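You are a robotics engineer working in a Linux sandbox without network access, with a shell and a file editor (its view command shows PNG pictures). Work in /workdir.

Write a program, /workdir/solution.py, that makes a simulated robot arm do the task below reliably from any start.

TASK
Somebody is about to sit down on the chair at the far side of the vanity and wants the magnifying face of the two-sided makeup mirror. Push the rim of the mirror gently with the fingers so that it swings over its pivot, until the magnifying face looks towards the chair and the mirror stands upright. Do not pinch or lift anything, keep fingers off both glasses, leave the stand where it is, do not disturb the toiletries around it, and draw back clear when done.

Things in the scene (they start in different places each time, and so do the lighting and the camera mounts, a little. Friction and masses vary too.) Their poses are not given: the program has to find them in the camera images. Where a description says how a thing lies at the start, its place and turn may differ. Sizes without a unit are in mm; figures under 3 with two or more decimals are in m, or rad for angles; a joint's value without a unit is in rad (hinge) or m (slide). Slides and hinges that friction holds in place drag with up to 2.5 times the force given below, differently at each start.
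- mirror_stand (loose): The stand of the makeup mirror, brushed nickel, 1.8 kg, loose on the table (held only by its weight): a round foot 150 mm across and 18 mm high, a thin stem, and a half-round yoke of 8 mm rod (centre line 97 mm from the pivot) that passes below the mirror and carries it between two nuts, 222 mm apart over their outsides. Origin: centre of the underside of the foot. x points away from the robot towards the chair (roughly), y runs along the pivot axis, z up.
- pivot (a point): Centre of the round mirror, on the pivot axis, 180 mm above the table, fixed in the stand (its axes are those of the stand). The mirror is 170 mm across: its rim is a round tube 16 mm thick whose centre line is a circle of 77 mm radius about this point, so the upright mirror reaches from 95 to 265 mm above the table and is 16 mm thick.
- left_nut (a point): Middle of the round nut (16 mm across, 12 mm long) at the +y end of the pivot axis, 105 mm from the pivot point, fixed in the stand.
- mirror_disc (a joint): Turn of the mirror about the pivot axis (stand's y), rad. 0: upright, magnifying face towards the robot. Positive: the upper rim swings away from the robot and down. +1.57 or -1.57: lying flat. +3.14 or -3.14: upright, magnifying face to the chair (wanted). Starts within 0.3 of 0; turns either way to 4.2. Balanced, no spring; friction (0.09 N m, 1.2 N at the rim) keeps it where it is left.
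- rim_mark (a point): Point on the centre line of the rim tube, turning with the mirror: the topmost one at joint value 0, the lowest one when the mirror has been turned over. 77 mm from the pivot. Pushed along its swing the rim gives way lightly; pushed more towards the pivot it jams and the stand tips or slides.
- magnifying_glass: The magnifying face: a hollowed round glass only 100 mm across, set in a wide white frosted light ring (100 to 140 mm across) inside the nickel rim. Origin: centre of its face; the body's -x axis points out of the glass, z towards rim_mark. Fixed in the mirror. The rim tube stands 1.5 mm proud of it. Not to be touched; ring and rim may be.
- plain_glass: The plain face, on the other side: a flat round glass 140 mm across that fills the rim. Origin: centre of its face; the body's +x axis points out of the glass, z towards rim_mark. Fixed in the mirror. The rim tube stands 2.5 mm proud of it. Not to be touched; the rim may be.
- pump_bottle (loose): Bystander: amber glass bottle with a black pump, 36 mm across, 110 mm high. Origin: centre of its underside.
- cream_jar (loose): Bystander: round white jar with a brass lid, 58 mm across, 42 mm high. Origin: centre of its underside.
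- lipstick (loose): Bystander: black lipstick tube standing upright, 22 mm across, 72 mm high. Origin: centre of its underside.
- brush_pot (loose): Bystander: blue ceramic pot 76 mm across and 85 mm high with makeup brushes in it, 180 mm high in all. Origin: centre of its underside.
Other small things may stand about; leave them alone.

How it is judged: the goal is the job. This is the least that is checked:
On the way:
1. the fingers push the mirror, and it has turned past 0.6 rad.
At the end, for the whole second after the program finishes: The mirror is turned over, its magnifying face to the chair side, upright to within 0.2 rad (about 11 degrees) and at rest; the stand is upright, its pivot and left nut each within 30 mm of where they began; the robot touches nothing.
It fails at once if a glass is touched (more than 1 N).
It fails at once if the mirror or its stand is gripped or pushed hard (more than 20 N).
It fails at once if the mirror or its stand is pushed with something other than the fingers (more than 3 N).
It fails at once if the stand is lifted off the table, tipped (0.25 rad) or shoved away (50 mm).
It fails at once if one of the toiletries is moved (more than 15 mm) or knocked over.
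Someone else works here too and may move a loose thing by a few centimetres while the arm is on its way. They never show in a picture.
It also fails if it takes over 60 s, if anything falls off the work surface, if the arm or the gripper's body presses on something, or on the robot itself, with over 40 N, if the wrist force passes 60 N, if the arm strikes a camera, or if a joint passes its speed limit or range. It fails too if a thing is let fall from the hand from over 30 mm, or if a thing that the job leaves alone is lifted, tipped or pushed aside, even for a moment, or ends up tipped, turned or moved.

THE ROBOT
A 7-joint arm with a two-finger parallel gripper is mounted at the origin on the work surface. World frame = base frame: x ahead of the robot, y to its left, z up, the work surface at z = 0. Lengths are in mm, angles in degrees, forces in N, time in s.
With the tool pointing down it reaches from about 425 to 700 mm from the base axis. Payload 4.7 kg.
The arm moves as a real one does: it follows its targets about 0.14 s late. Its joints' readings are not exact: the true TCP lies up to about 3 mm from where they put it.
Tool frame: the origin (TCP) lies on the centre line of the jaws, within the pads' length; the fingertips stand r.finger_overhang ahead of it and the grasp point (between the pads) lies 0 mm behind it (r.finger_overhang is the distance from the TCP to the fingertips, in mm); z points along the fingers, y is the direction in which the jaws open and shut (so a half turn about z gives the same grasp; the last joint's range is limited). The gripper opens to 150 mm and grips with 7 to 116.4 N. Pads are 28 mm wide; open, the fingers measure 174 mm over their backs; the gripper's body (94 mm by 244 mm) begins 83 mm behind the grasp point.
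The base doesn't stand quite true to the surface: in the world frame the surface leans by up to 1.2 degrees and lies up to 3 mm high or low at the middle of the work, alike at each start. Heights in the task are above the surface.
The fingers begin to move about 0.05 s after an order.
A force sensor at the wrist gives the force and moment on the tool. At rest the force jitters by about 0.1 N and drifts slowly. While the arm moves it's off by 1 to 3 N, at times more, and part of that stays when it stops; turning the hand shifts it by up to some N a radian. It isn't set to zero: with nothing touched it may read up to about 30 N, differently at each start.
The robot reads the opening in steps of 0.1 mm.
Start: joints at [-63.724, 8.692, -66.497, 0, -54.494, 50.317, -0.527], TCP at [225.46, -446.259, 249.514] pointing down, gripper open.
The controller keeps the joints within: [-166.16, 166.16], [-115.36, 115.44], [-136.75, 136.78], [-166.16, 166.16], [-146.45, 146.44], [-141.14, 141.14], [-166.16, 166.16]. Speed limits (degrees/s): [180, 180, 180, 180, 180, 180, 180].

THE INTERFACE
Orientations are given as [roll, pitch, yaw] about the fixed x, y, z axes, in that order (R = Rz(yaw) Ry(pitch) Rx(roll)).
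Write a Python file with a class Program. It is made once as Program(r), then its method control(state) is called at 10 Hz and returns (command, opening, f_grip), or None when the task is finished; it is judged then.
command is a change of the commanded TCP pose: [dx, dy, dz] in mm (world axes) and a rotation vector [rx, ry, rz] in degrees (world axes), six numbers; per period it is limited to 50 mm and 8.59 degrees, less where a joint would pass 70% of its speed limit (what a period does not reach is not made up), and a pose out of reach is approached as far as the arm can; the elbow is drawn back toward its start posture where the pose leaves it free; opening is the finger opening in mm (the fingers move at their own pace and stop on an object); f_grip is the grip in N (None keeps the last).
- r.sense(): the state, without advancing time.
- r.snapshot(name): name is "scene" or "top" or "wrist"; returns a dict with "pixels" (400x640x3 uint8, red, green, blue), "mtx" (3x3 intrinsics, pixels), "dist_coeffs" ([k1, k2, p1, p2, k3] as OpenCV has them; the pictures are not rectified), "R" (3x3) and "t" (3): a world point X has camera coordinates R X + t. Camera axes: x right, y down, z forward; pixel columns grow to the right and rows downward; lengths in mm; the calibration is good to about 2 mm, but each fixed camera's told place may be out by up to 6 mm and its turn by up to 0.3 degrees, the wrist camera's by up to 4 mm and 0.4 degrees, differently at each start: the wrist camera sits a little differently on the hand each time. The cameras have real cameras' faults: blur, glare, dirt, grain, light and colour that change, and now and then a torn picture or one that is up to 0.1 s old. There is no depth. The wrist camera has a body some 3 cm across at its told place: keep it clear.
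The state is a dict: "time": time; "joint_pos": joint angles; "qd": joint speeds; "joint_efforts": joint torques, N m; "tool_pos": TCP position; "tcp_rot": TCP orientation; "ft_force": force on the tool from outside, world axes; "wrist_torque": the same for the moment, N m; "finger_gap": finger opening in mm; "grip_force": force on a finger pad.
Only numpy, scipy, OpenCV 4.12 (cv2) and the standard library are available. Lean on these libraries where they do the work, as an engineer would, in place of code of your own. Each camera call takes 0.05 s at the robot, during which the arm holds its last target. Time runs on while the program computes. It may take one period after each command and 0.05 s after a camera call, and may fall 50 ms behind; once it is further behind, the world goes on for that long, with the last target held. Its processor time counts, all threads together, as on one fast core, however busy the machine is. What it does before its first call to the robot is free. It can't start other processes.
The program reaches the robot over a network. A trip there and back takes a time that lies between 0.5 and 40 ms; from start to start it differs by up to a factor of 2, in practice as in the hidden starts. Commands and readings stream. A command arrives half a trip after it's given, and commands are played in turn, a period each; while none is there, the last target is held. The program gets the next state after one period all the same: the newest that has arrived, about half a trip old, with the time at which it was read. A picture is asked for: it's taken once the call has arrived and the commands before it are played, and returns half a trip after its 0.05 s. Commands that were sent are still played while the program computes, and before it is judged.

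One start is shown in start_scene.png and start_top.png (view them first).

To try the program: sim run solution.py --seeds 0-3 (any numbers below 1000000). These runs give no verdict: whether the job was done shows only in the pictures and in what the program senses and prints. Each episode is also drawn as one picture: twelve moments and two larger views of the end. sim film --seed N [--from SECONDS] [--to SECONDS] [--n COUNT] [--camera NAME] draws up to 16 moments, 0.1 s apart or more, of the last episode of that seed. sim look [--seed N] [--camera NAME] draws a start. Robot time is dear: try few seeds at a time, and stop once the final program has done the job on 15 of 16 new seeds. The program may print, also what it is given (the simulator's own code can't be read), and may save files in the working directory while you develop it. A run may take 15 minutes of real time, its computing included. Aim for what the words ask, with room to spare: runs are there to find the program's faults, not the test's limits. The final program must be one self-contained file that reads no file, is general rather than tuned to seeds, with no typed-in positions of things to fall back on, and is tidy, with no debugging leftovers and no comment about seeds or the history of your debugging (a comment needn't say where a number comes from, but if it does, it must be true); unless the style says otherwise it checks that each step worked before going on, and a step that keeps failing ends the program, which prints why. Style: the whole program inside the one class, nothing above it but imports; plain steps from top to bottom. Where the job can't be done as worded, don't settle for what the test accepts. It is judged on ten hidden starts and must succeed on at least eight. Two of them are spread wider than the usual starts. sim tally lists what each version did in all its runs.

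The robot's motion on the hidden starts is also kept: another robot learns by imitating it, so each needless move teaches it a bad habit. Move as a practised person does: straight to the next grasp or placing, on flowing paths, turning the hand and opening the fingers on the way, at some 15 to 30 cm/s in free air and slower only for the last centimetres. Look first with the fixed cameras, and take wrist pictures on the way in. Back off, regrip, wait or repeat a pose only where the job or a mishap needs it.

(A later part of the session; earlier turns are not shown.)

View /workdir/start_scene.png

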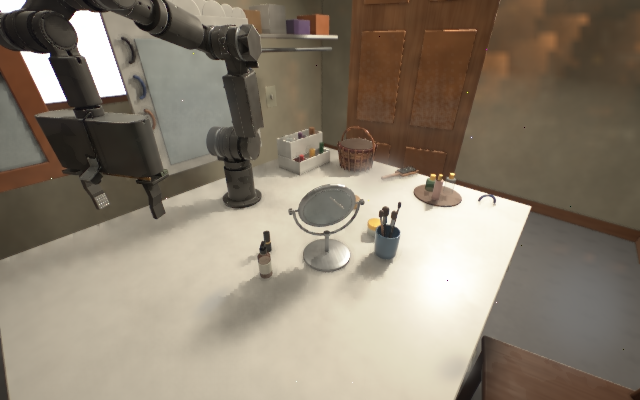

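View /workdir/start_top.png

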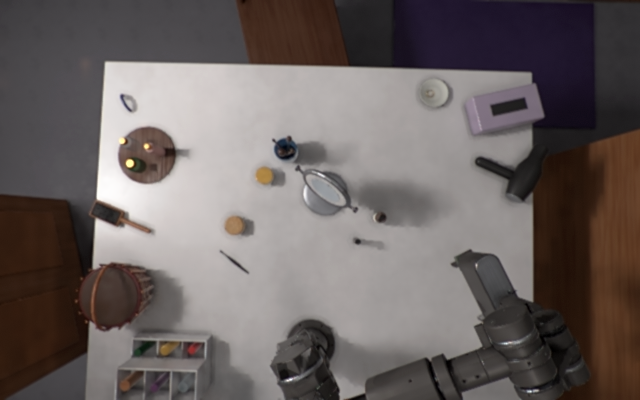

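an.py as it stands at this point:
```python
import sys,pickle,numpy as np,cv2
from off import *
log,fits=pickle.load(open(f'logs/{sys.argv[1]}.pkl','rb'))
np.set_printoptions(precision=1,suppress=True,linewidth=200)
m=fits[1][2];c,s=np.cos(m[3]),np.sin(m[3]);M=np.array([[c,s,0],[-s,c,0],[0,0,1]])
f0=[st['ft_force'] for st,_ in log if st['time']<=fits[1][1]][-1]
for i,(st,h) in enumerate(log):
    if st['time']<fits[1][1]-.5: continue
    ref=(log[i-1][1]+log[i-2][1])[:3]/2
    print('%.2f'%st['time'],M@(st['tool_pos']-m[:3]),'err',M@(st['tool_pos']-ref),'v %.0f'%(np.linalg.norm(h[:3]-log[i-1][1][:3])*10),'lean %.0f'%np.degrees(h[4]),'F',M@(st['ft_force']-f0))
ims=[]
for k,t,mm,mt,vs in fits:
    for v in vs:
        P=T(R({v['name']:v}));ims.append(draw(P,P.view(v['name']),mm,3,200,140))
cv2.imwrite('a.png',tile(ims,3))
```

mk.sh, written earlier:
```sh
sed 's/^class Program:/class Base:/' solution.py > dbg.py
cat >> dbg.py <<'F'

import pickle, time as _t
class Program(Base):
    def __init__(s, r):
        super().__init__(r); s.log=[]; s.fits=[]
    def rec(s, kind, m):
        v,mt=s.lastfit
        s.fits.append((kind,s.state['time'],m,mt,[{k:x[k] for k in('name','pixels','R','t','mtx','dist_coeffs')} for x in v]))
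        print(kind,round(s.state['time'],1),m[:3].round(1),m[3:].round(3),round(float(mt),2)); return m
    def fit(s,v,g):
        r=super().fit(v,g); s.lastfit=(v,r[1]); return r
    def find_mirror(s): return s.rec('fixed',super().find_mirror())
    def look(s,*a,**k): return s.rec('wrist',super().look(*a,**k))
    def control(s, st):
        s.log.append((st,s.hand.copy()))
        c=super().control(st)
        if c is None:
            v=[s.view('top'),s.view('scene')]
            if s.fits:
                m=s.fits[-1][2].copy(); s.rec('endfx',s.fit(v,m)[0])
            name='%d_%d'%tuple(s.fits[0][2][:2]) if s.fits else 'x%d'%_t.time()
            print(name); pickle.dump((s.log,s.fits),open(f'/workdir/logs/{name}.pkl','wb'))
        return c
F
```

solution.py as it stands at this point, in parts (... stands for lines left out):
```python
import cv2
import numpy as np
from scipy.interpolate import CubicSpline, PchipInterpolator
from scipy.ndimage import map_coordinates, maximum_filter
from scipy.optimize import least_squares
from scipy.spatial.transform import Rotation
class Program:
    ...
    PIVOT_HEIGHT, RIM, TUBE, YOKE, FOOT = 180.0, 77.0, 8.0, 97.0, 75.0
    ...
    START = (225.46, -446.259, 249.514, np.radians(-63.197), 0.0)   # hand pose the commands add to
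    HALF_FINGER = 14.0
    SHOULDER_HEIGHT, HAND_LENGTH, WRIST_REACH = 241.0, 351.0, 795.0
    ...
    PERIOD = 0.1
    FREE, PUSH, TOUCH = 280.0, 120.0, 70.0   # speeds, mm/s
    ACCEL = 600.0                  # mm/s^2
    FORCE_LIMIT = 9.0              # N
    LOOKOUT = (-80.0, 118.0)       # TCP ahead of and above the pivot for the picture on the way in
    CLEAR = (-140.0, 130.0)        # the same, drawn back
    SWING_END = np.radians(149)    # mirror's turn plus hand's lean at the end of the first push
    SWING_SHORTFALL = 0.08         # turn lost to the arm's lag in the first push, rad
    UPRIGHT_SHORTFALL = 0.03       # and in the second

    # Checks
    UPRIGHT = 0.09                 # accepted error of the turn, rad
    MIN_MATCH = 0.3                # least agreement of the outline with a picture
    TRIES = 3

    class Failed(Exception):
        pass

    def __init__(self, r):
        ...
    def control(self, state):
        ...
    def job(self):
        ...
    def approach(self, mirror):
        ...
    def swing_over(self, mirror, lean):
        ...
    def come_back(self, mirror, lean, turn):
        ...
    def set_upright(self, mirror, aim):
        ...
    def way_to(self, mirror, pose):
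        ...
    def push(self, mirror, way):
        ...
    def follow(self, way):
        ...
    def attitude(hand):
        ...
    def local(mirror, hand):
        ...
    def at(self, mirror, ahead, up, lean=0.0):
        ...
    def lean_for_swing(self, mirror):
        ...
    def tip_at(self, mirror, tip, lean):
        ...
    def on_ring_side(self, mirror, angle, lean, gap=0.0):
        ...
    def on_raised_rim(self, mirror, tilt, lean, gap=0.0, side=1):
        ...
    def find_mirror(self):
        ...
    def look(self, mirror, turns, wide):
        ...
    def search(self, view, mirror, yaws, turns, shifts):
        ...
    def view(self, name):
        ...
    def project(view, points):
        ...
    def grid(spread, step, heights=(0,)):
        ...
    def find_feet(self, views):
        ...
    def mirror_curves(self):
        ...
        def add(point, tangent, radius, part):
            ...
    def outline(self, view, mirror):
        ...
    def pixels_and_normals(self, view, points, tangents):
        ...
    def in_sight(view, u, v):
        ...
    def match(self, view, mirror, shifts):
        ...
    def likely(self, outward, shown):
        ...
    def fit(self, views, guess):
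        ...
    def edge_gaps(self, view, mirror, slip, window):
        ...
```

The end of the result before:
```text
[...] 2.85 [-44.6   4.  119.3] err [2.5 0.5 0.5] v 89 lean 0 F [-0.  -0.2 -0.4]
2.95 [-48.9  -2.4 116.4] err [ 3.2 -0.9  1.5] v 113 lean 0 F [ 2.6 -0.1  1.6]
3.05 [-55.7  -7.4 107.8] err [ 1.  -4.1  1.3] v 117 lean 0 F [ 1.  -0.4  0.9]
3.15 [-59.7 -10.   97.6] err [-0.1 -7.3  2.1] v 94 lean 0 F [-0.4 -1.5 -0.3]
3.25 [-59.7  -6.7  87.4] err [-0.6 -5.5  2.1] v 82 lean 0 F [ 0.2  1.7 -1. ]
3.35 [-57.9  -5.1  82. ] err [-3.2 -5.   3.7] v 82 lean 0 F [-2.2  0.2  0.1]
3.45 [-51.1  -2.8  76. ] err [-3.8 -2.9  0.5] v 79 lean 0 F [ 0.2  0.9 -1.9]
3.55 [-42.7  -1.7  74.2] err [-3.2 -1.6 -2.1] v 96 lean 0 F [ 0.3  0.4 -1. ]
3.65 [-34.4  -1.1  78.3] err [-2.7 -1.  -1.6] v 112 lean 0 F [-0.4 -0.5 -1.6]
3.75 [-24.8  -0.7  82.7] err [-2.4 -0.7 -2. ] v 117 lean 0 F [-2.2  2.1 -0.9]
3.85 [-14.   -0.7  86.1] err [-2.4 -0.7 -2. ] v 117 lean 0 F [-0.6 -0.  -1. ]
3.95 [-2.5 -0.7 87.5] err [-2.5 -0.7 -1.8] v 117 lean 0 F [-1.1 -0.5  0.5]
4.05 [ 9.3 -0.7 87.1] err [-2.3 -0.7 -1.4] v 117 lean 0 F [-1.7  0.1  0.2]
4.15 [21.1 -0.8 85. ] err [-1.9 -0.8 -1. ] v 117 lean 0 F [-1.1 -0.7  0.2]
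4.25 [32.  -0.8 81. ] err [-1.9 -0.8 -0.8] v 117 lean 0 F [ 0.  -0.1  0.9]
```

```bash
cd /workdir; sed -i 's/UPRIGHT = 0.09  /UPRIGHT = 0.1   /' solution.py; python3 - <<'E'
import cv2,numpy as np,time,pickle
from solution import Program
v=pickle.load(open('data/c00.pkl','rb'))['top']
for n,k in((67000,3),(200,300)):
    X=np.random.rand(n,3)*300;r=cv2.Rodrigues(v['R'])[0]
    t=time.time()
    for i in range(k):a=cv2.projectPoints(X,r,v['t'],v['mtx'],v['dist_coeffs'])[0]
    t1=time.time()
    for i in range(k):b=Program.project(v,X)
    print(n,(t1-t)/k,(time.time()-t1)/k,abs(a[:,0]-b).max())
E
sed -n '225,$p' solution.py; awk 'length>120' solution.py
```

```text
67000 0.020413796106974285 0.001974900563557943 2.2737367544323206e-13
200 4.8943360646565755e-05 3.3525625864664715e-05 2.2737367544323206e-13
    def at(self, mirror, ahead, up, lean=0.0):
        """Hand pose in the plane of the swing, leaning more than asked if the reach needs it."""
        forward = np.array([np.cos(mirror[3]), np.sin(mirror[3]), 0])
        tcp = mirror[:3] + ahead * forward + [0, 0, up]
        leans = lean + np.arange(0, 0.6, 0.005)[:, None]
        wrist = tcp + self.HAND_LENGTH * (np.cos(leans) * [0, 0, 1] - np.sin(leans) * forward)
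        within = np.linalg.norm(wrist - [0, 0, self.SHOULDER_HEIGHT], axis=1) < self.WRIST_REACH
        if not within.any():
            raise self.Failed("the mirror is out of reach")
        return np.r_[tcp, mirror[3], leans[within.argmax()]]

    def lean_for_swing(self, mirror):
        return max(self.at(mirror, 88 * np.sin(a), 88 * np.cos(a) + 11)[4] for a in (0.8, 1.1, 1.4))

    def tip_at(self, mirror, tip, lean):
        """Hand pose with the middle of the fingertips at (ahead, up) from the pivot."""
        ahead, up = tip - self.r.finger_overhang * np.array([np.sin(lean), -np.cos(lean)])
        return self.at(mirror, ahead, up, lean)

    def on_ring_side(self, mirror, angle, lean, gap=0.0):
        """Fingers on the rim by the light ring; angle is the mirror's turn plus the hand's lean.

        The blunt tip rolls over the tube: first its front, then its end, then its rear edge,
        which comes to lie on the outer part of the ring, well outside the glass. The front edge
        keeps to the crest of the tube, as from inside it would hook on and drag the stand.
        """
        degrees = [-30, 0, 15, 30, 45, 60, 75, 90, 105, 125, 150]
        radial = np.interp(np.degrees(angle), degrees, [71, 74, 76, 77, 78, 79, 81, 82, 81, 77, 72])
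        normal = np.interp(np.degrees(angle), degrees, [29, 22, 21, 16, 10.5, 8, 7.5, 8, 10.3, 14.5, 18.6])
        turn = angle - lean
        tip = (radial * np.array([np.sin(turn), np.cos(turn)]) + normal * np.array([-np.cos(turn), np.sin(turn)])
               + gap * np.array([-np.cos(turn), max(np.sin(turn), 0.2)]))
        return self.tip_at(mirror, tip, lean)

    def on_raised_rim(self, mirror, tilt, lean, gap=0.0, side=1):
        """The flat of the fingers on the top rim of a mirror that is tilt from upright.

        The fingers reach less far past the tube as it rises, so friction helps it up and the
        tips end level with the edge of the glass.
        """
        across, along = np.array([np.cos(lean), np.sin(lean)]), np.array([np.sin(lean), -np.cos(lean)])
        past = np.interp(-side * (tilt + lean), [0, 0.3, 0.7], [7, 13, 22])
        tube = self.RIM * np.array([np.sin(tilt), np.cos(tilt)])
        tip = tube - side * (self.TUBE + self.HALF_FINGER) * across + past * along + gap * np.array([-side, 0.15])
        return self.tip_at(mirror, tip, lean)

    # ---------------------------------------------------------------- seeing

    def find_mirror(self):
        """Mirror pose from the fixed cameras: round feet first, then the whole outline on each."""
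        for _ in range(self.TRIES):
            views = [self.view("top"), self.view("scene")]
            guesses = [np.array([x, y, self.PIVOT_HEIGHT, yaw, turn])
                       for x, y in self.find_feet(views)
                       for yaw in np.radians(np.arange(-63, 64, 7)) for turn in (-0.24, -0.08, 0.08, 0.24)]
            scores = [sum(self.match(view, guess, self.grid(8, 4)).max() for view in views) for guess in guesses]
            fits = [self.fit(views, guesses[i]) for i in np.argsort(scores)[-4:]]
            mirror, match = max(fits, key=lambda fit: fit[1])
            if match > self.MIN_MATCH:
                mirror[2] = (mirror[2] + 2 * self.PIVOT_HEIGHT) / 3   # the known height is the surer
                return mirror
        raise self.Failed("the fixed cameras do not show the mirror")

    def look(self, mirror, turns, wide):
        """Mirror pose from a wrist picture, given where it was last seen and its possible turns.

        A wide look allows for the stand having been moved by some centimetres since.
        """
        for attempt in range(self.TRIES):
            view = self.view("wrist")
            spread = 80 if attempt else 64 if wide else 12
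            yaws = np.radians(np.arange(-20, 21, 5) if attempt else np.arange(-10, 11, 5) if wide else [0])
            fits = []
            for rough in self.search(view, mirror, mirror[3] + yaws, turns, self.grid(spread, 4))[:3]:
                finer = self.search(view, rough, rough[3] + np.radians([-2, 0, 2]),
                                    rough[4] + 0.05 * np.arange(-2, 3), self.grid(6, 1.5, (-3.5, 0, 3.5)))
                fits.append(self.fit([view], finer[0]))
            found, match = max(fits, key=lambda fit: fit[1])
            if match > self.MIN_MATCH:
                # One picture tells the height poorly, so it counts for half at the most.
                found[2] = (found[2] + mirror[2]) / 2 if wide else mirror[2]
                return found
        raise self.Failed("the wrist camera does not show the mirror")

    def search(self, view, mirror, yaws, turns, shifts):
        """A pose for each yaw and turn, at its best shift; the best match first."""
        guesses = np.array([np.r_[mirror[:3], yaw, turn] for yaw in yaws for turn in turns])
        scores = np.array([self.match(view, guess, shifts) for guess in guesses])
        guesses[:, :3] += shifts[scores.argmax(axis=1)]
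        return guesses[np.argsort(-scores.max(axis=1))]

    def view(self, name):
        """A picture with its brightness gradient, and its edges as vectors of length up to 1."""
        view = dict(self.r.snapshot(name), name=name)
        grey = cv2.cvtColor(view["pixels"].astype(np.float32), cv2.COLOR_RGB2GRAY)
        view["grey"] = cv2.log(grey + 20)
        smooth = cv2.GaussianBlur(view["grey"], (0, 0), 0.9)
        gx, gy = (cv2.Sobel(smooth, -1, *order, scale=0.125) for order in ((1, 0), (0, 1)))
        power = gx * gx + gy * gy
        grain = 3 * np.median(power[:250:4, ::4]) + 1e-4
        scale = 1 / np.sqrt(power + grain + 5e-4)
        view.update(gradient=(gx, gy), edges=(gx * scale, gy * scale), grain=np.sqrt(grain),
                    eye=-view["R"].T @ view["t"])
        return view

    @staticmethod
    def project(view, points):
        """Pixels of world points; cv2.projectPoints is too slow here, as it also makes a Jacobian."""
        p = points @ view["R"].T + view["t"]
        x, y = p[..., 0] / p[..., 2], p[..., 1] / p[..., 2]
        k1, k2, p1, p2, k3 = view["dist_coeffs"]
        r2 = x * x + y * y
        radial = 1 + r2 * (k1 + r2 * (k2 + r2 * k3))
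        bent = np.stack([x * radial + 2 * p1 * x * y + p2 * (r2 + 2 * x * x),
                         y * radial + 2 * p2 * x * y + p1 * (r2 + 2 * y * y)], axis=-1)
        return bent * np.diag(view["mtx"])[:2] + view["mtx"][:2, 2]

    @staticmethod
    def grid(spread, step, heights=(0,)):
        """Shifts within a circle over the table, at each of the heights."""
        steps = step * np.arange(-(spread // step), spread // step + 1)
        box = np.stack(np.meshgrid(steps, steps, heights), axis=-1).reshape(-1, 3)
        return box[np.hypot(box[:, 0], box[:, 1]) <= 1.1 * spread]

    def find_feet(self, views):
        """The three places on the table that look most like a circle of the foot's size."""
        xs, ys = np.arange(230, 900, 3.0), np.arange(-450, 450, 3.0)
        table = np.stack(np.meshgrid(xs, ys, [4.0], indexing="ij"), axis=-1)[:, :, 0]
        a, b = 3.0 * np.mgrid[-28:29, -28:29]
        ring = np.exp(-0.5 * ((np.hypot(a, b) - self.FOOT) / 2.5) ** 2)
        ring, doubled = ring / ring.sum(), 2 * np.arctan2(b, a)
        total = 0
        for view in views:
            flat = cv2.remap(view["grey"], self.project(view, table).astype(np.float32), None, cv2.INTER_LINEAR)
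            ga, gb = np.gradient(cv2.GaussianBlur(flat, (0, 0), 1.0))
            power = ga * ga + gb * gb + 2e-4
            score = (cv2.filter2D((ga * ga - gb * gb) / power, -1, ring * np.cos(doubled))
                     + cv2.filter2D(2 * ga * gb / power, -1, ring * np.sin(doubled)))
            total = total + maximum_filter(score, 5) + 0.2 * score
        peaks = np.argwhere(total == maximum_filter(total, 15))
        return [(xs[i], ys[j]) for i, j in peaks[np.argsort(-total[tuple(peaks.T)])[:3]]]

    def mirror_curves(self):
        """Samples of the rods and edges that make up the mirror, about the pivot.

        Rows are [point, tangent, radius of the rod, part]; the tangent runs anticlockwise round
        the outline. Parts: 0 rim, 1 edges on the magnifying face, 2 edge of the plain glass,
        3 yoke and nuts, 4 foot and stem.
        """
        rows = []

        def add(point, tangent, radius, part):
            for side in (1, -1) if radius else (1,):
                rows.append([*point, *(side * np.array(tangent)), radius, part])

        for a in np.linspace(0, 2 * np.pi, 48, endpoint=False):
            add((0, self.RIM * np.cos(a), self.RIM * np.sin(a)), (0, -np.sin(a), np.cos(a)), self.TUBE, 0)
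        for a in np.linspace(0, 2 * np.pi, 24, endpoint=False):
            c, s = np.cos(a), np.sin(a)
            for x, radius, part in ((-6.5, 50, 1), (-6.5, 71, 1), (5.5, 70.5, 2)):
                add((x, radius * c, radius * s), (0, -s, c), 0, part)
            add((self.FOOT * c, self.FOOT * s, 3 - self.PIVOT_HEIGHT), (-s, c, 0), 0, 4)
        for a in np.linspace(-0.25, 0.25 - np.pi, 14):
            add((0, self.YOKE * np.cos(a), self.YOKE * np.sin(a)), (0, -np.sin(a), np.cos(a)), 4, 3)
        for end in (-1, 1):
            for y, radius in ((89, 3.5), (92, 3.5), (101, 8), (103.5, 8), (106.5, 8), (109, 8)):
                add((0, end * y, 0), (0, 1, 0), radius, 3)
            for x in (-4.5, -1.5, 1.5, 4.5):
                add((x, end * 111, 0), (-end, 0, 0), 0, 3)
        for z in (-115, -130, -145):
            add((0, 0, z), (0, 0, 1), 6, 4)
        return np.array(rows)

    def outline(self, view, mirror):
        """World points and tangents of the mirror's outline as a camera sees it, and which show."""
        point, tangent, radius, part = self.curves[:, :3], self.curves[:, 3:6], self.curves[:, 6], self.curves[:, 7]
        stand, disc = Rotation.from_euler("ZY", [[mirror[3], 0], mirror[3:]]).as_matrix()
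        turning = (part < 3)[:, None]
        centre = np.where(turning, point @ disc.T, point @ stand.T)
        tangent = np.where(turning, tangent @ disc.T, tangent @ stand.T)
        ray = view["eye"] - mirror[:3] - centre
        ray /= np.linalg.norm(ray, axis=1, keepdims=True)
        side = np.cross(tangent, ray)
        sine = np.linalg.norm(side, axis=1)
        offset = side * (radius / (sine + 1e-9))[:, None]

        # Only the outside of the rim and the face towards the camera show; the disc hides the stand.
        p, d = (centre + offset) @ disc, ray @ disc
        nearest = -(p[:, 1:] * d[:, 1:]).sum(axis=1) / ((d[:, 1:] ** 2).sum(axis=1) + 1e-9)
        through = np.sort((np.array([-7.5, 7.5]) - p[:, :1]) / (d[:, :1] + 1e-9), axis=1)
        clear = np.where(part < 3, 15, 0)
        reach = np.clip(np.maximum(nearest, clear), through[:, 0], through[:, 1])
        hidden = (reach >= clear) & (np.linalg.norm(p[:, 1:] + reach[:, None] * d[:, 1:], axis=1) < 83)
        outer = (offset * centre).sum(axis=1) > -0.2 * self.RIM * self.TUBE
        shown = np.select([part == 0, part == 1, part == 2], [outer, d[:, 0] < -0.15, d[:, 0] > 0.15], True)
        return mirror[:3] + centre + offset, tangent, shown & ~hidden & (sine > 0.3)

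    def pixels_and_normals(self, view, points, tangents):
        pixels = self.project(view, points)
        along = self.project(view, points + tangents) - pixels
        return pixels, along[:, ::-1] * [-1, 1] / (np.linalg.norm(along, axis=1, keepdims=True) + 1e-9)

    @staticmethod
    def in_sight(view, u, v):
        """Whether pixels are in the picture and, for the wrist camera, not behind the hand."""
        inside = (u > 1) & (u < 638) & (v > 1) & (v < 398)
        if view["name"] == "wrist":
            inside &= (v < 245) & ((v < 180) | (u < 277) | (u > 367))
        return inside

    def match(self, view, mirror, shifts):
        """How well the outline lies along the picture's edges, for each shift of the mirror."""
        points, tangents, shown = self.outline(view, mirror)
        points = points[shown]
        pixels, normals = self.pixels_and_normals(view, points, tangents[shown])
        per_mm = np.stack([self.project(view, points + step) - pixels for step in np.eye(3)])
        u, v = ((pixels[:, k] + shifts @ per_mm[:, :, k]).astype(np.float32) for k in (0, 1))
        ex, ey = (cv2.remap(field, u, v, cv2.INTER_LINEAR) for field in view["edges"])
        nx, ny = normals.T.astype(np.float32)
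        across = self.likely(ex * nx + ey * ny, shown)
        seen = self.in_sight(view, u, v)
        # Disc, yoke and foot are scored apart, so that none of them can outvote the others.
        groups = np.eye(3, dtype=np.float32)[np.maximum(self.curves[shown, 7].astype(int) - 2, 0)]
        return ((across * across * seen) @ groups / (seen @ groups + 5)) @ [0.45, 0.35, 0.2]

    def likely(self, outward, shown):
        """Strength of edges, discounted where the metal would be lighter than what is behind it."""
        on_face = np.isin(self.curves[shown, 7], (1, 2))
        return np.maximum(outward, outward * np.where(on_face, -1, -0.5).astype(np.float32))

    def fit(self, views, guess):
        """Fits the outline to the nearest edges. Returns the mirror pose and how well it matches.

        Each fixed camera's picture may slip a little, as its mount is not exactly known.
        """
        slips = 2 * len(views)
        x = np.r_[guess, np.zeros(slips)]
        prior = np.r_[guess[:2], self.PIVOT_HEIGHT, guess[3:], np.zeros(slips)]
        sigma = np.r_[50, 50, 3, 1, 1, np.repeat([1e-3 if v["name"] == "wrist" else 1.0 for v in views], 2)]
        for window in (3.0, 2.0, 1.5):
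            rows, gaps = [], []
            for k, view in enumerate(views):
                row, gap = self.edge_gaps(view, x[:5], x[5 + 2 * k:7 + 2 * k], window)
                rows.append(np.c_[row[:, :5], np.kron(np.eye(len(views))[k], row[:, 5:])])
                gaps.append(gap)
            a, b = np.vstack(rows + [np.diag(1 / sigma)]), np.concatenate(gaps + [(prior - x) / sigma])
            x += least_squares(lambda step: a @ step - b, np.zeros(len(x)), lambda step: a, x_scale="jac",
                               loss="soft_l1", f_scale=0.5, max_nfev=8).x
        shifts = [self.grid(0, 1) if view["name"] == "wrist" else self.grid(8, 2) for view in views]
        return x[:5], np.mean([self.match(view, x[:5], s).max() for view, s in zip(views, shifts)])

    def edge_gaps(self, view, mirror, slip, window):
        """Weighted distances from the outline to the edges beside it, and their Jacobian."""
        points, tangents, shown = self.outline(view, mirror)
        pixels, normals = self.pixels_and_normals(view, points, tangents)
        shown &= self.in_sight(view, *pixels.T)
        if view["name"] == "wrist":
            shown &= self.curves[:, 7] < 4
        pixels, normals = pixels[shown], normals[shown]
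        moved = [(self.project(view, self.outline(view, mirror + step)[0][shown]) - pixels) / 1e-3
                 for step in 1e-3 * np.eye(5)]
        jacobian = np.c_[(np.array(moved) * normals).sum(axis=2).T, normals]

        offsets = np.arange(-1.5 * window, 1.5 * window + 0.1, 0.25)
        probes = (pixels + slip)[:, None] + offsets[:, None] * normals[:, None]
        gx, gy = (map_coordinates(g, [probes[..., 1], probes[..., 0]], order=1) for g in view["gradient"])
        strength = self.likely((gx * normals[:, :1] + gy * normals[:, 1:]).T, shown).T
        strength = cv2.GaussianBlur(strength, (5, 1), 1.5)
        peaks = np.zeros_like(strength)
        peaks[:, 1:-1] = (strength * (strength == maximum_filter(strength, (1, 3))))[:, 1:-1]
        merit = peaks / (peaks + 2 * view["grain"]) * np.exp(-0.5 * (offsets / window) ** 2)
        weight = merit.max(axis=1)
        return jacobian * weight[:, None], offsets[merit.argmax(axis=1)] * weight
```

```bash
cd /workdir; python3 - <<'E'
s=open('solution.py').read()
i=s.index('        """Pixels of world points; cv2');j=s.index('    @staticmethod\n    def grid')
s=s[:i]+'''        turn, _ = cv2.Rodrigues(view["R"])
        pixels, _ = cv2.projectPoints(points.reshape(-1, 1, 3), turn, view["t"], view["mtx"], view["dist_coeffs"])
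        return pixels.reshape(*points.shape[:-1], 2)

'''+s[j:]
s=s.replace('''    def lean_for_swing(self, mirror):
''','''    def lean_for_swing(self, mirror):
        """Least lean with which the far part of the first push is within reach."""
''')
open('solution.py','w').write(s)
E
OMP_NUM_THREADS=1 python3 off.py && sim run solution.py --seeds 2000-2015; sim tally
```

```text
data/c00.pkl [635.884 -42.409 180.028   0.115  -0.285] [0.47, 0.47, 0.45, 0.55] 0.43896818900000006
data/c01.pkl [512.469  55.255 179.909  -0.131  -0.144] [0.42, 0.48, 0.48, 0.49] 0.4493189529999999
data/c02.pkl [610.8   -86.683 180.27   -0.031  -0.238] [0.43, 0.38, 0.39, 0.44] 0.4307648359999998
data/c03.pkl [678.453 161.123 178.466   0.436   0.172] [0.48, 0.45, 0.57, 0.54] 0.42731431499999983
data/c04.pkl [630.058 155.925 178.859  -0.251   0.056] [0.42, 0.47, 0.47, 0.51] 0.43770497799999974
data/c05.pkl [463.204  90.453 180.148  -0.234  -0.059] [0.41, 0.41, 0.41, 0.46] 0.427504463
data/c06.pkl [593.28    1.125 179.488  -0.353   0.193] [0.44, 0.42, 0.4, 0.54] 0.41991685200000006
data/c07.pkl [626.904 -23.96  178.888  -0.379   0.155] [0.4, 0.41, 0.51, 0.51] 0.41624265000000005
[610.8   -86.683 180.27   -0.031  -0.238]
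[595.265 -85.975 179.894   0.023  -0.127] [0.43, 0.43, 0.41] 0.10710507100000033
[605.859 -88.58  179.216  -0.03   -0.251] [0.55, 0.55, 0.54] 0.1043882500000004
[606.189 -88.553 179.244  -0.03   -0.246] [0.52, 0.52, 0.5] 0.10160556900000017
seed 2000: ran (11.85 s, 0.47 s of it while the program computed)
  peaks (forces smoothed over 0.04 s; joint_speed as a share of its limit): {'wrist_N': 3.47, 'joint_speed': 0.21}
  printed:
    Mirror turned over, +0.2 degrees from upright.
seed 2001: ran (11.67 s, 0.47 s of it while the program computed)
  peaks (forces smoothed over 0.04 s; joint_speed as a share of its limit): {'wrist_N': 3.25, 'joint_speed': 0.21}
  printed:
    Mirror turned over, -2.0 degrees from upright.
seed 2002: ran (12.46 s, 0.48 s of it while the program computed)
  peaks (forces smoothed over 0.04 s; joint_speed as a share of its limit): {'wrist_N': 3.71, 'joint_speed': 0.22}
  printed:
    Mirror turned over, +1.1 degrees from upright.
seed 2003: ran (12.01 s, 0.5 s of it while the program computed)
  peaks (forces smoothed over 0.04 s; joint_speed as a share of its limit): {'wrist_N': 3.17, 'joint_speed': 0.26}
  printed:
    Mirror turned over, -1.1 degrees from upright.
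seed 2004: ran (11.52 s, 0.46 s of it while the program computed)
  peaks (forces smoothed over 0.04 s; joint_speed as a share of its limit): {'wrist_N': 3.88, 'joint_speed': 0.19}
  printed:
    Mirror turned over, +0.2 degrees from upright.
seed 2005: ran (11.88 s, 0.47 s of it while the program computed)
  peaks (forces smoothed over 0.04 s; joint_speed as a share of its limit): {'wrist_N': 3.41, 'joint_speed': 0.22}
  printed:
    Mirror turned over, +0.5 degrees from upright.
seed 2006: ran (12.01 s, 0.46 s of it while the program computed)
  peaks (forces smoothed over 0.04 s; joint_speed as a share of its limit): {'wrist_N': 3.88, 'joint_speed': 0.25}
  printed:
    Mirror turned over, -1.1 degrees from upright.
seed 2007: ran (11.82 s, 0.47 s of it while the program computed)
  peaks (forces smoothed over 0.04 s; joint_speed as a share of its limit): {'wrist_N': 4.5, 'joint_speed': 0.23}
  printed:
    Mirror turned over, -1.2 degrees from upright.
seed 2008: ran (12.1 s, 0.45 s of it while the program computed)
  peaks (forces smoothed over 0.04 s; joint_speed as a share of its limit): {'wrist_N': 2.98, 'joint_speed': 0.21}
  printed:
    Mirror turned over, -1.6 degrees from upright.
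seed 2009: ran (11.94 s, 0.43 s of it while the program computed)
  peaks (forces smoothed over 0.04 s; joint_speed as a share of its limit): {'wrist_N': 3.43, 'joint_speed': 0.23}
  printed:
    Mirror turned over, -1.4 degrees from upright.
seed 2010: ran (15.16 s, 0.47 s of it while the program computed)
  peaks (forces smoothed over 0.04 s; joint_speed as a share of its limit): {'wrist_N': 3.4, 'joint_speed': 0.22}
  printed:
    Mirror turned over, +1.4 degrees from upright.
seed 2011: ran (11.54 s, 0.48 s of it while the program computed)
  peaks (forces smoothed over 0.04 s; joint_speed as a share of its limit): {'wrist_N': 3.66, 'joint_speed': 0.21}
  printed:
    Mirror turned over, +1.3 degrees from upright.
seed 2012: ran (11.59 s, 0.47 s of it while the program computed)
  peaks (forces smoothed over 0.04 s; joint_speed as a share of its limit): {'wrist_N': 4.17, 'joint_speed': 0.21}
  printed:
    Mirror turned over, -0.9 degrees from upright.
seed 2013: ran (11.98 s, 0.48 s of it while the program computed)
  peaks (forces smoothed over 0.04 s; joint_speed as a share of its limit): {'wrist_N': 3.55, 'joint_speed': 0.16}
  printed:
    Mirror turned over, +1.2 degrees from upright.
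seed 2014: ran (12.15 s, 0.43 s of it while the program computed)
  peaks (forces smoothed over 0.04 s; joint_speed as a share of its limit): {'wrist_N': 3.67, 'joint_speed': 0.23}
  printed:
    Mirror turned over, -0.6 degrees from upright.
seed 2015: ran (11.67 s, 0.46 s of it while the program computed)
  peaks (forces smoothed over 0.04 s; joint_speed as a share of its limit): {'wrist_N': 3.95, 'joint_speed': 0.18}
  printed:
    Mirror turned over, -1.3 degrees from upright.
seed 2000 drawn, picture: /workdir/pics/film_48_2000.png
seed 2001 drawn, picture: /workdir/pics/film_48_2001.png
seed 2002 drawn, picture: /workdir/pics/film_48_2002.png
seed 2003 drawn, picture: /workdir/pics/film_48_2003.png
seed 2004 drawn, picture: /workdir/pics/film_48_2004.png
seed 2005 drawn, picture: /workdir/pics/film_48_2005.png
seed 2006 drawn, picture: /workdir/pics/film_48_2006.png
seed 2007 drawn, picture: /workdir/pics/film_48_2007.png
seed 2008 drawn, picture: /workdir/pics/film_48_2008.png
seed 2009 drawn, picture: /workdir/pics/film_48_2009.png
seed 2010 drawn, picture: /workdir/pics/film_48_2010.png
seed 2011 drawn, picture: /workdir/pics/film_48_2011.png
seed 2012 drawn, picture: /workdir/pics/film_48_2012.png
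seed 2013 drawn, picture: /workdir/pics/film_48_2013.png
seed 2014 drawn, picture: /workdir/pics/film_48_2014.png
seed 2015 drawn, picture: /workdir/pics/film_48_2015.png
16 run
version 1, cap.py: 8 runs, on seeds 0-7; peak wrist force 0 N, highest fall 0 mm, largest shift of a thing to be left alone 0 mm
version 2, ex1.py: 1 runs, on seeds 0; peak wrist force 3 N, highest fall 0 mm, largest shift of a thing to be left alone 0 mm
version 3, dbg.py: 2 runs, on seeds 0-1; peak wrist force 6 N, highest fall 0 mm, largest shift of a thing to be left alone 3 mm
version 4, dbg.py: 4 runs, on seeds 1-4; peak wrist force 5 N, highest fall 0 mm, largest shift of a thing to be left alone 0 mm
version 5, dbg.py: 4 runs, on seeds 10-13; peak wrist force 6 N, highest fall 0 mm, largest shift of a thing to be left alone 11 mm
version 6, dbg.py: 10 runs, on seeds 2,11,100-107; peak wrist force 4 N, highest fall 0 mm, largest shift of a thing to be left alone 0 mm
version 7, inj.py: 1 runs, on seeds 14; peak wrist force 4 N, highest fall 0 mm, largest shift of a thing to be left alone 0 mm
version 8, inj.py: 2 runs, on seeds 106-107; peak wrist force 4 N, highest fall 0 mm, largest shift of a thing to be left alone 1 mm
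version 9, solution.py as it stands: 16 runs, on seeds 2000-2015; peak wrist force 4 N, highest fall 0 mm, largest shift of a thing to be left alone 5 mm
```

```bash
cd /workdir; python3 - <<'E'
import cv2,numpy as np
ims=[]
for s in range(2000,2016):
    im=cv2.imread(f'pics/film_48_{s}.png');t=np.hstack([im[760:900,190:410],cv2.resize(im[450:675,900:1200][60:175,95:245],(183,140),interpolation=cv2.INTER_CUBIC)]);ims.append(cv2.resize(t,None,fx=1.2,fy=1.2))
cv2.imwrite('c.png',np.vstack([np.hstack(ims[i:i+4]) for i in range(0,16,4)]))
E
mv logs/* old/; sh mk.sh; sim run dbg.py --seeds 2010; python3 an.py $(basename logs/*.pkl .pkl) | head -100; sim tally | tail -1
```

View /workdir/c.png

View /workdir/a.png

```text
seed 2010: ran (15.24 s, 0.47 s of it while the program computed)
  peaks (forces smoothed over 0.04 s; joint_speed as a share of its limit): {'wrist_N': 3.4, 'joint_speed': 0.22}
  printed:
    fixed 0.0 [536.7  27.2 178.6] [-0.129 -0.031] 0.49 z 173.6
    wrist 3.0 [537.9  20.7 177.8] [-0.096 -0.046] 0.56 z 177.1
    wrist 7.9 [541.3  21.2 177.8] [-0.136  2.574] 0.58 z 180.1
    wrist 10.5 [537.2  19.8 177.8] [-0.097  2.553] 0.45 z 179.6
    wrist 13.8 [542.   21.5 177.8] [-0.14   3.167] 0.47 z 181.0
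    Mirror turned over, +1.4 degrees from upright.
    endfx 13.8 [541.2  22.4 177.4] [-0.135  3.207] 0.52 z 177.4
    536_27
seed 2010 drawn, picture: /workdir/pics/film_49_2010.png
1 run
2.54 [-123.2  -90.7  116.4] err [-6.3 -3.8 -0.7] v 272 lean 0 F [-0.9  0.5 -0.1]
2.64 [-113.9  -65.2  117. ] err [-6.4 -4.2 -0.6] v 237 lean 0 F [-1.1  0.6  0.8]
2.74 [-105.3  -40.3  117.4] err [-6.6 -3.2 -0.7] v 179 lean 0 F [-0.8 -0.8  0.9]
2.84 [-98.7 -16.3 117.7] err [-7.2  1.3 -0.7] v 119 lean 0 F [-0.4  2.3  0.4]
2.94 [-93.4  -2.7 117.9] err [-7.   0.9 -0.7] v 60 lean 0 F [ 0.3 -0.3  0.2]
3.04 [-88.5   6.6 118.3] err [-5.2  1.8 -0.4] v 15 lean 0 F [0. 0. 0.]
3.29 [-83.2   9.9 118.7] err [-1.2  1.6 -0.1] v 14 lean 0 F [ 0.  -0.1  0.3]
3.39 [-82.3  10.  118.3] err [-1.1  1.2  0. ] v 57 lean 0 F [-0.2 -0.2  0.7]
3.49 [-80.5   9.1 116.2] err [-1.7  1.1  0.5] v 101 lean 0 F [-0.6  0.4  0.8]
3.59 [-74.7   7.3 111.8] err [-1.4  1.   1.5] v 117 lean 0 F [-0.9 -1.1  1.9]
3.69 [-66.6   4.9 105.1] err [-1.   0.9  2.1] v 117 lean 0 F [-0.6 -1.6 -0.3]
3.79 [-58.6   2.5  96.5] err [-2.   0.5  0.7] v 115 lean 0 F [ 0.6 -0.  -1.3]
3.89 [-49.4   0.8  89.6] err [-2.6  0.2 -0.2] v 102 lean 0 F [-1.1 -1.3 -0.5]
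3.99 [-38.6   0.1  85.6] err [-1.7  0.1  0. ] v 81 lean 0 F [0.9 0.4 0.8]
4.09 [-28.2   0.2  83.9] err [-0.3  0.2 -0. ] v 85 lean 0 F [ 0.6 -0.8 -0.7]
4.19 [-21.5   0.   84.8] err [-1.7 -0.  -0.3] v 106 lean 0 F [-2.7 -1.1 -0.9]
4.29 [-12.5  -0.   87. ] err [-1.8 -0.  -0.9] v 116 lean 0 F [-1.6  0.3  0.3]
4.39 [-1.6  0.  88.8] err [-1.8  0.  -0.7] v 117 lean 0 F [-2.2  0.4  1.4]
4.49 [ 9.9  0.  88.4] err [-1.8  0.  -0.3] v 117 lean 0 F [-1.7 -1.   1.8]
4.59 [21.4  0.  86.1] err [-1.7  0.   0.2] v 117 lean 0 F [-1.3 -1.1  1.7]
4.69 [32.8 -0.1 82.4] err [-1.1 -0.1  0.7] v 117 lean 0 F [-0.9 -1.4  1.4]
4.79 [42.7 -0.3 76.8] err [-1.4 -0.3  0.8] v 117 lean 0 F [-1.2 -1.8  2.4]
4.89 [52.  -0.5 69.6] err [-1.4 -0.5  0.8] v 117 lean 0 F [-1.1 -2.9  2.4]
4.99 [59.9 -0.5 61.5] err [-1.7 -0.5  1. ] v 117 lean 0 F [-1.9 -1.3  2.2]
5.09 [66.3 -0.9 52.6] err [-2.6 -0.9  1.3] v 117 lean 0 F [-1.4 -1.1  2.4]
5.19 [73.  -0.6 43.1] err [-1.9 -0.6  1.7] v 117 lean 0 F [-1.  -0.2  1.2]
5.29 [80.8 -0.  36.2] err [ 1.5 -0.   5.7] v 117 lean 0 F [-0.3 -0.6  2.8]
5.39 [84.2 -0.  24.7] err [ 2.7 -0.   5.6] v 117 lean 0 F [ 1.1 -1.7  1.3]
5.49 [85.5 -0.1 11.6] err [ 4.  -0.1  4.1] v 117 lean 0 F [ 1.1 -1.2  2.3]
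5.59 [84.2 -0.1 -3.7] err [ 4.9 -0.1  0.3] v 117 lean 0 F [4.  0.3 0.7]
5.69 [ 79.8  -0.2 -16.6] err [ 4.9 -0.2 -1.9] v 117 lean 0 F [1.6 0.5 2.6]
5.79 [ 74.8   0.1 -26.2] err [ 6.   0.1 -1.5] v 101 lean 0 F [0.3 1.2 3.2]
5.89 [ 69.2  -0.5 -34.4] err [ 7.3 -0.5 -1.3] v 57 lean 0 F [0.2 1.5 0.9]
5.99 [ 63.6  -0.6 -40.2] err [ 7.4 -0.6 -1.6] v 14 lean 0 F [1.2 0.8 0.6]
6.09 [ 58.8  -0.9 -42.5] err [ 5.3 -0.9 -1.6] v 15 lean 0 F [ 1.7  0.  -1.1]
6.19 [ 57.   -0.9 -42.1] err [ 3.4 -0.9 -1. ] v 59 lean 0 F [ 1.2 -0.7  0.5]
6.29 [ 56.4  -0.9 -41.6] err [-0.6 -0.9 -2.1] v 105 lean 0 F [ 0.6 -0.7 -1.5]
6.39 [ 56.3  -0.9 -36.7] err [-7.9 -0.9 -1.3] v 119 lean 0 F [-1.7 -0.  -1.2]
6.49 [ 63.7   0.  -29.6] err [-7.9  0.  -2.1] v 147 lean 0 F [ 0.2 -0.1 -0. ]
6.59 [ 68.9   0.6 -18. ] err [-5.6  0.6 -3. ] v 200 lean 0 F [ 1.  -0.1 -0.5]
6.69 [70.9  0.8 -3.3] err [-1.1  0.8 -5.4] v 252 lean 0 F [ 3.6  0.6 -1. ]
6.79 [63.5 -0.  15.3] err [-1.5 -0.  -8.2] v 269 lean 0 F [-0.2  0.1 -0.8]
6.89 [55.8 -0.8 41.3] err [ 1.5 -0.8 -5.9] v 253 lean 0 F [2.2 0.  1.4]
6.99 [43.  -0.9 64.8] err [ 2.8 -0.9 -4.3] v 234 lean 0 F [-0.1 -1.8  1.9]
7.09 [27.9 -0.8 85.8] err [ 4.7 -0.8 -0.3] v 231 lean 0 F [-0.7 -1.6  1.1]
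7.19 [  9.8  -0.6 101.6] err [ 6.3 -0.6  3.3] v 211 lean 0 F [ 1.4 -0.8  2.4]
7.29 [-14.1  -1.  110. ] err [ 3.1 -1.   4.1] v 177 lean 0 F [-1.5  0.9  3.8]
7.39 [-33.9  -0.9 113.7] err [ 2.3 -0.9  5.4] v 156 lean 0 F [-0.2  0.1  1.1]
7.49 [-50.2  -0.8 111.4] err [ 2.  -0.8  6.5] v 169 lean 0 F [-1.  -0.2  1.4]
7.59 [-63.2  -0.8 102.9] err [ 1.6 -0.8  7.7] v 168 lean 0 F [-2.   0.7  0.2]
7.69 [-73.1  -0.8  90. ] err [ 1.  -0.8  8.7] v 117 lean 0 F [ 0.1 -0.7  0.3]
7.79 [-79.9  -0.8  77.3] err [ 0.1 -0.8  8.9] v 58 lean 0 F [ 0.1  0.2 -0.3]
7.89 [-83.6  -0.8  68.4] err [-0.4 -0.8  8.1] v 15 lean 0 F [-0.1 -0.4 -0.4]
8.07 [-85.   -0.5  59.6] err [-0.5 -0.5  2.8] v 13 lean 0 F [-0.9 -0.3  0.4]
8.18 [-84.9  -0.3  58.4] err [-0.7 -0.4  2.4] v 45 lean 0 F [-0.5 -0.4  0.2]
8.28 [-84.2  -0.   57.4] err [-2.8 -0.6  1.8] v 64 lean 0 F [-1.1 -0.5  2.3]
8.38 [-80.4   0.6  52.8] err [-4.4 -0.8 -2.2] v 65 lean 0 F [-1.   0.9 -0.1]
8.47 [-72.1   1.9  53.5] err [-2.4 -0.5 -1.4] v 64 lean 0 F [-0.5 -0.7  0.7]
8.57 [-65.5   2.9  54.8] err [-2.1 -0.2 -1.1] v 64 lean 0 F [-0.1  0.3  0.1]
8.68 [-59.3   3.8  57.6] err [-1.7  0.4 -0.9] v 65 lean 0 F [-1. -0. -0.]
8.78 [-54.9   4.4  61.4] err [-2.3  1.1 -1.2] v 65 lean 0 F [-1.6 -0.5 -1.3]
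8.88 [-49.5   4.1  65.7] err [-1.8  1.2 -1.3] v 65 lean 0 F [-1.6  0.7 -0.9]
8.97 [-43.9   3.6  70. ] err [-1.3  1.  -0.9] v 65 lean 0 F [-1.2 -0.7 -0.2]
9.07 [-38.1   3.1  73.4] err [-1.1  0.6 -0.7] v 65 lean 0 F [-1.2  0.  -0.3]
9.18 [-32.1   2.6  76. ] err [-1.1  0.3 -0.6] v 64 lean 0 F [-1.5  1.1 -1. ]
9.28 [-26.    2.1  78.1] err [-1.1  0.1 -0.6] v 45 lean 0 F [-0.5  1.6 -0.3]
9.38 [-20.8   1.8  79.5] err [-1.1 -0.  -0.6] v 13 lean 0 F [-0.3 -0.4  0. ]
9.47 [-17.8   1.5  80.3] err [-0.9 -0.1 -0.5] v 13 lean 0 F [-0.9 -0.4 -0.6]
9.57 [-17.3   1.5  80.9] err [-0.4 -0.2 -0.3] v 52 lean 0 F [-1.1 -0.2 -0.2]
9.68 [-17.5   1.4  81.2] err [ 2.3 -0.4 -1.4] v 104 lean 0 F [-0.3  0.2 -2.3]
9.78 [-18.5   1.3  87.9] err [ 8.4 -0.8  2.1] v 156 lean 0 F [ 2.3 -1.3  1.3]
9.88 [-33.2   0.5  92.5] err [ 5.6 -2.   1.4] v 208 lean 0 F [ 0.4 -0.9  0.1]
9.97 [-50.3   0.8  99.4] err [ 5.2 -2.4  1.3] v 234 lean 0 F [-0.7 -0.2  2.2]
10.07 [-69.8   1.8 108.1] err [ 6.2 -2.2  1.5] v 208 lean 0 F [0.8 0.3 0.2]
10.18 [-91.6   2.6 116.6] err [ 4.8 -2.3  1.9] v 156 lean 0 F [1.  0.4 1.6]
10.28 [-109.1    4.   123.5] err [ 4.3 -1.6  2.3] v 104 lean 0 F [-0.1 -0.   0.4]
10.38 [-122.1    4.7  128.5] err [ 3.5 -1.3  2.6] v 52 lean 0 F [-0.1 -2.5  1.6]
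10.47 [-130.2    5.4  130.5] err [ 2.7 -1.   1.9] v 13 lean 0 F [-0.2 -0.3  0.9]
10.66 [-135.6    6.   130.5] err [ 0.3 -0.4  0.7] v 15 lean 0 F [-0.1 -0.4  1. ]
10.76 [-135.8    6.1  129.5] err [ 0.5 -0.3  0.1] v 58 lean 0 F [-0.3 -0.1  1.1]
10.86 [-135.4    6.2  126.5] err [-0.7  0.1  0.5] v 103 lean 0 F [-0.8 -0.4  1.1]
10.96 [-134.     6.   120.9] err [-2.5  0.8  2.2] v 118 lean 0 F [-1.9 -1.3  1. ]
11.06 [-128.7    5.1  111.5] err [-1.9  1.1  2.7] v 118 lean 0 F [-0.1 -0.6  0.4]
11.16 [-123.     3.7  100.7] err [-1.7  0.8  2.4] v 118 lean 0 F [-0.3 -0.3  1.4]
11.26 [-116.7    2.4   90.3] err [-1.4  0.6  2. ] v 118 lean 0 F [-1.7  0.3  0.8]
11.36 [-109.5    1.1   80.6] err [-1.3  0.3  1.7] v 118 lean 0 F [-1.8  0.4  1.4]
11.46 [-101.3    0.2   72. ] err [-1.3  0.1  1.5] v 118 lean 0 F [-0.2  0.4  0.8]
11.56 [-93.1  -0.6  63.2] err [-2.5 -0.1 -0.3] v 112 lean 0 F [ 0.2 -0.5  1.2]
11.66 [-85.8  -1.4  54.7] err [-5.4 -0.6 -3.6] v 88 lean 0 F [-0.2 -0.3 -0.8]
11.76 [-74.   -1.2  53.4] err [-3.1 -0.3 -2.4] v 69 lean 0 F [ 0.3 -0.5  0.2]
11.86 [-63.8  -0.9  55.2] err [-0.5 -0.  -1.6] v 69 lean 0 F [ 0.6  0.1 -0.4]
11.96 [-58.1  -0.9  59.4] err [-0.5 -0.1 -1.2] v 70 lean 0 F [-0.4  0.7  0.7]
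12.06 [-53.4  -0.9  64.5] err [-0.7 -0.1 -0.9] v 69 lean 0 F [ 0.9 -0.1  1.7]
12.16 [-48.6  -1.   69.4] err [-0.9 -0.1 -0.8] v 69 lean 0 F [0.1 0.2 0.2]
12.26 [-42.8  -1.   73.4] err [-0.8 -0.1 -0.6] v 69 lean 0 F [ 0.3 -0.2  0.3]
12.36 [-36.6  -1.   76.3] err [-0.9 -0.1 -0.5] v 69 lean 0 F [ 0.3 -0.   0.3]
12.46 [-30.1  -1.   78.2] err [-0.9 -0.1 -0.4] v 68 lean 0 F [-1.  -0.5 -0.2]
12.56 [-23.4  -1.   79.3] err [-1.  -0.1 -0.4] v 49 lean 0 F [-1.  -1.1  0.8]
12.66 [-17.7  -1.   79.8] err [-1.2 -0.1 -0.4] v 15 lean 0 F [-0.  -0.8  2.4]
12.76 [-15.3  -1.1  80. ] err [-1.9 -0.2 -0.4] v 14 lean 0 F [-1.2 -2.   1.8]
version 10, dbg.py: 1 runs, on seeds 2010; peak wrist force 3 N, highest fall 0 mm, largest shift of a thing to be left alone 0 mm
Exception ignored on flushing sys.stdout:
BrokenPipeError: [Errno 32] Broken pipe
```

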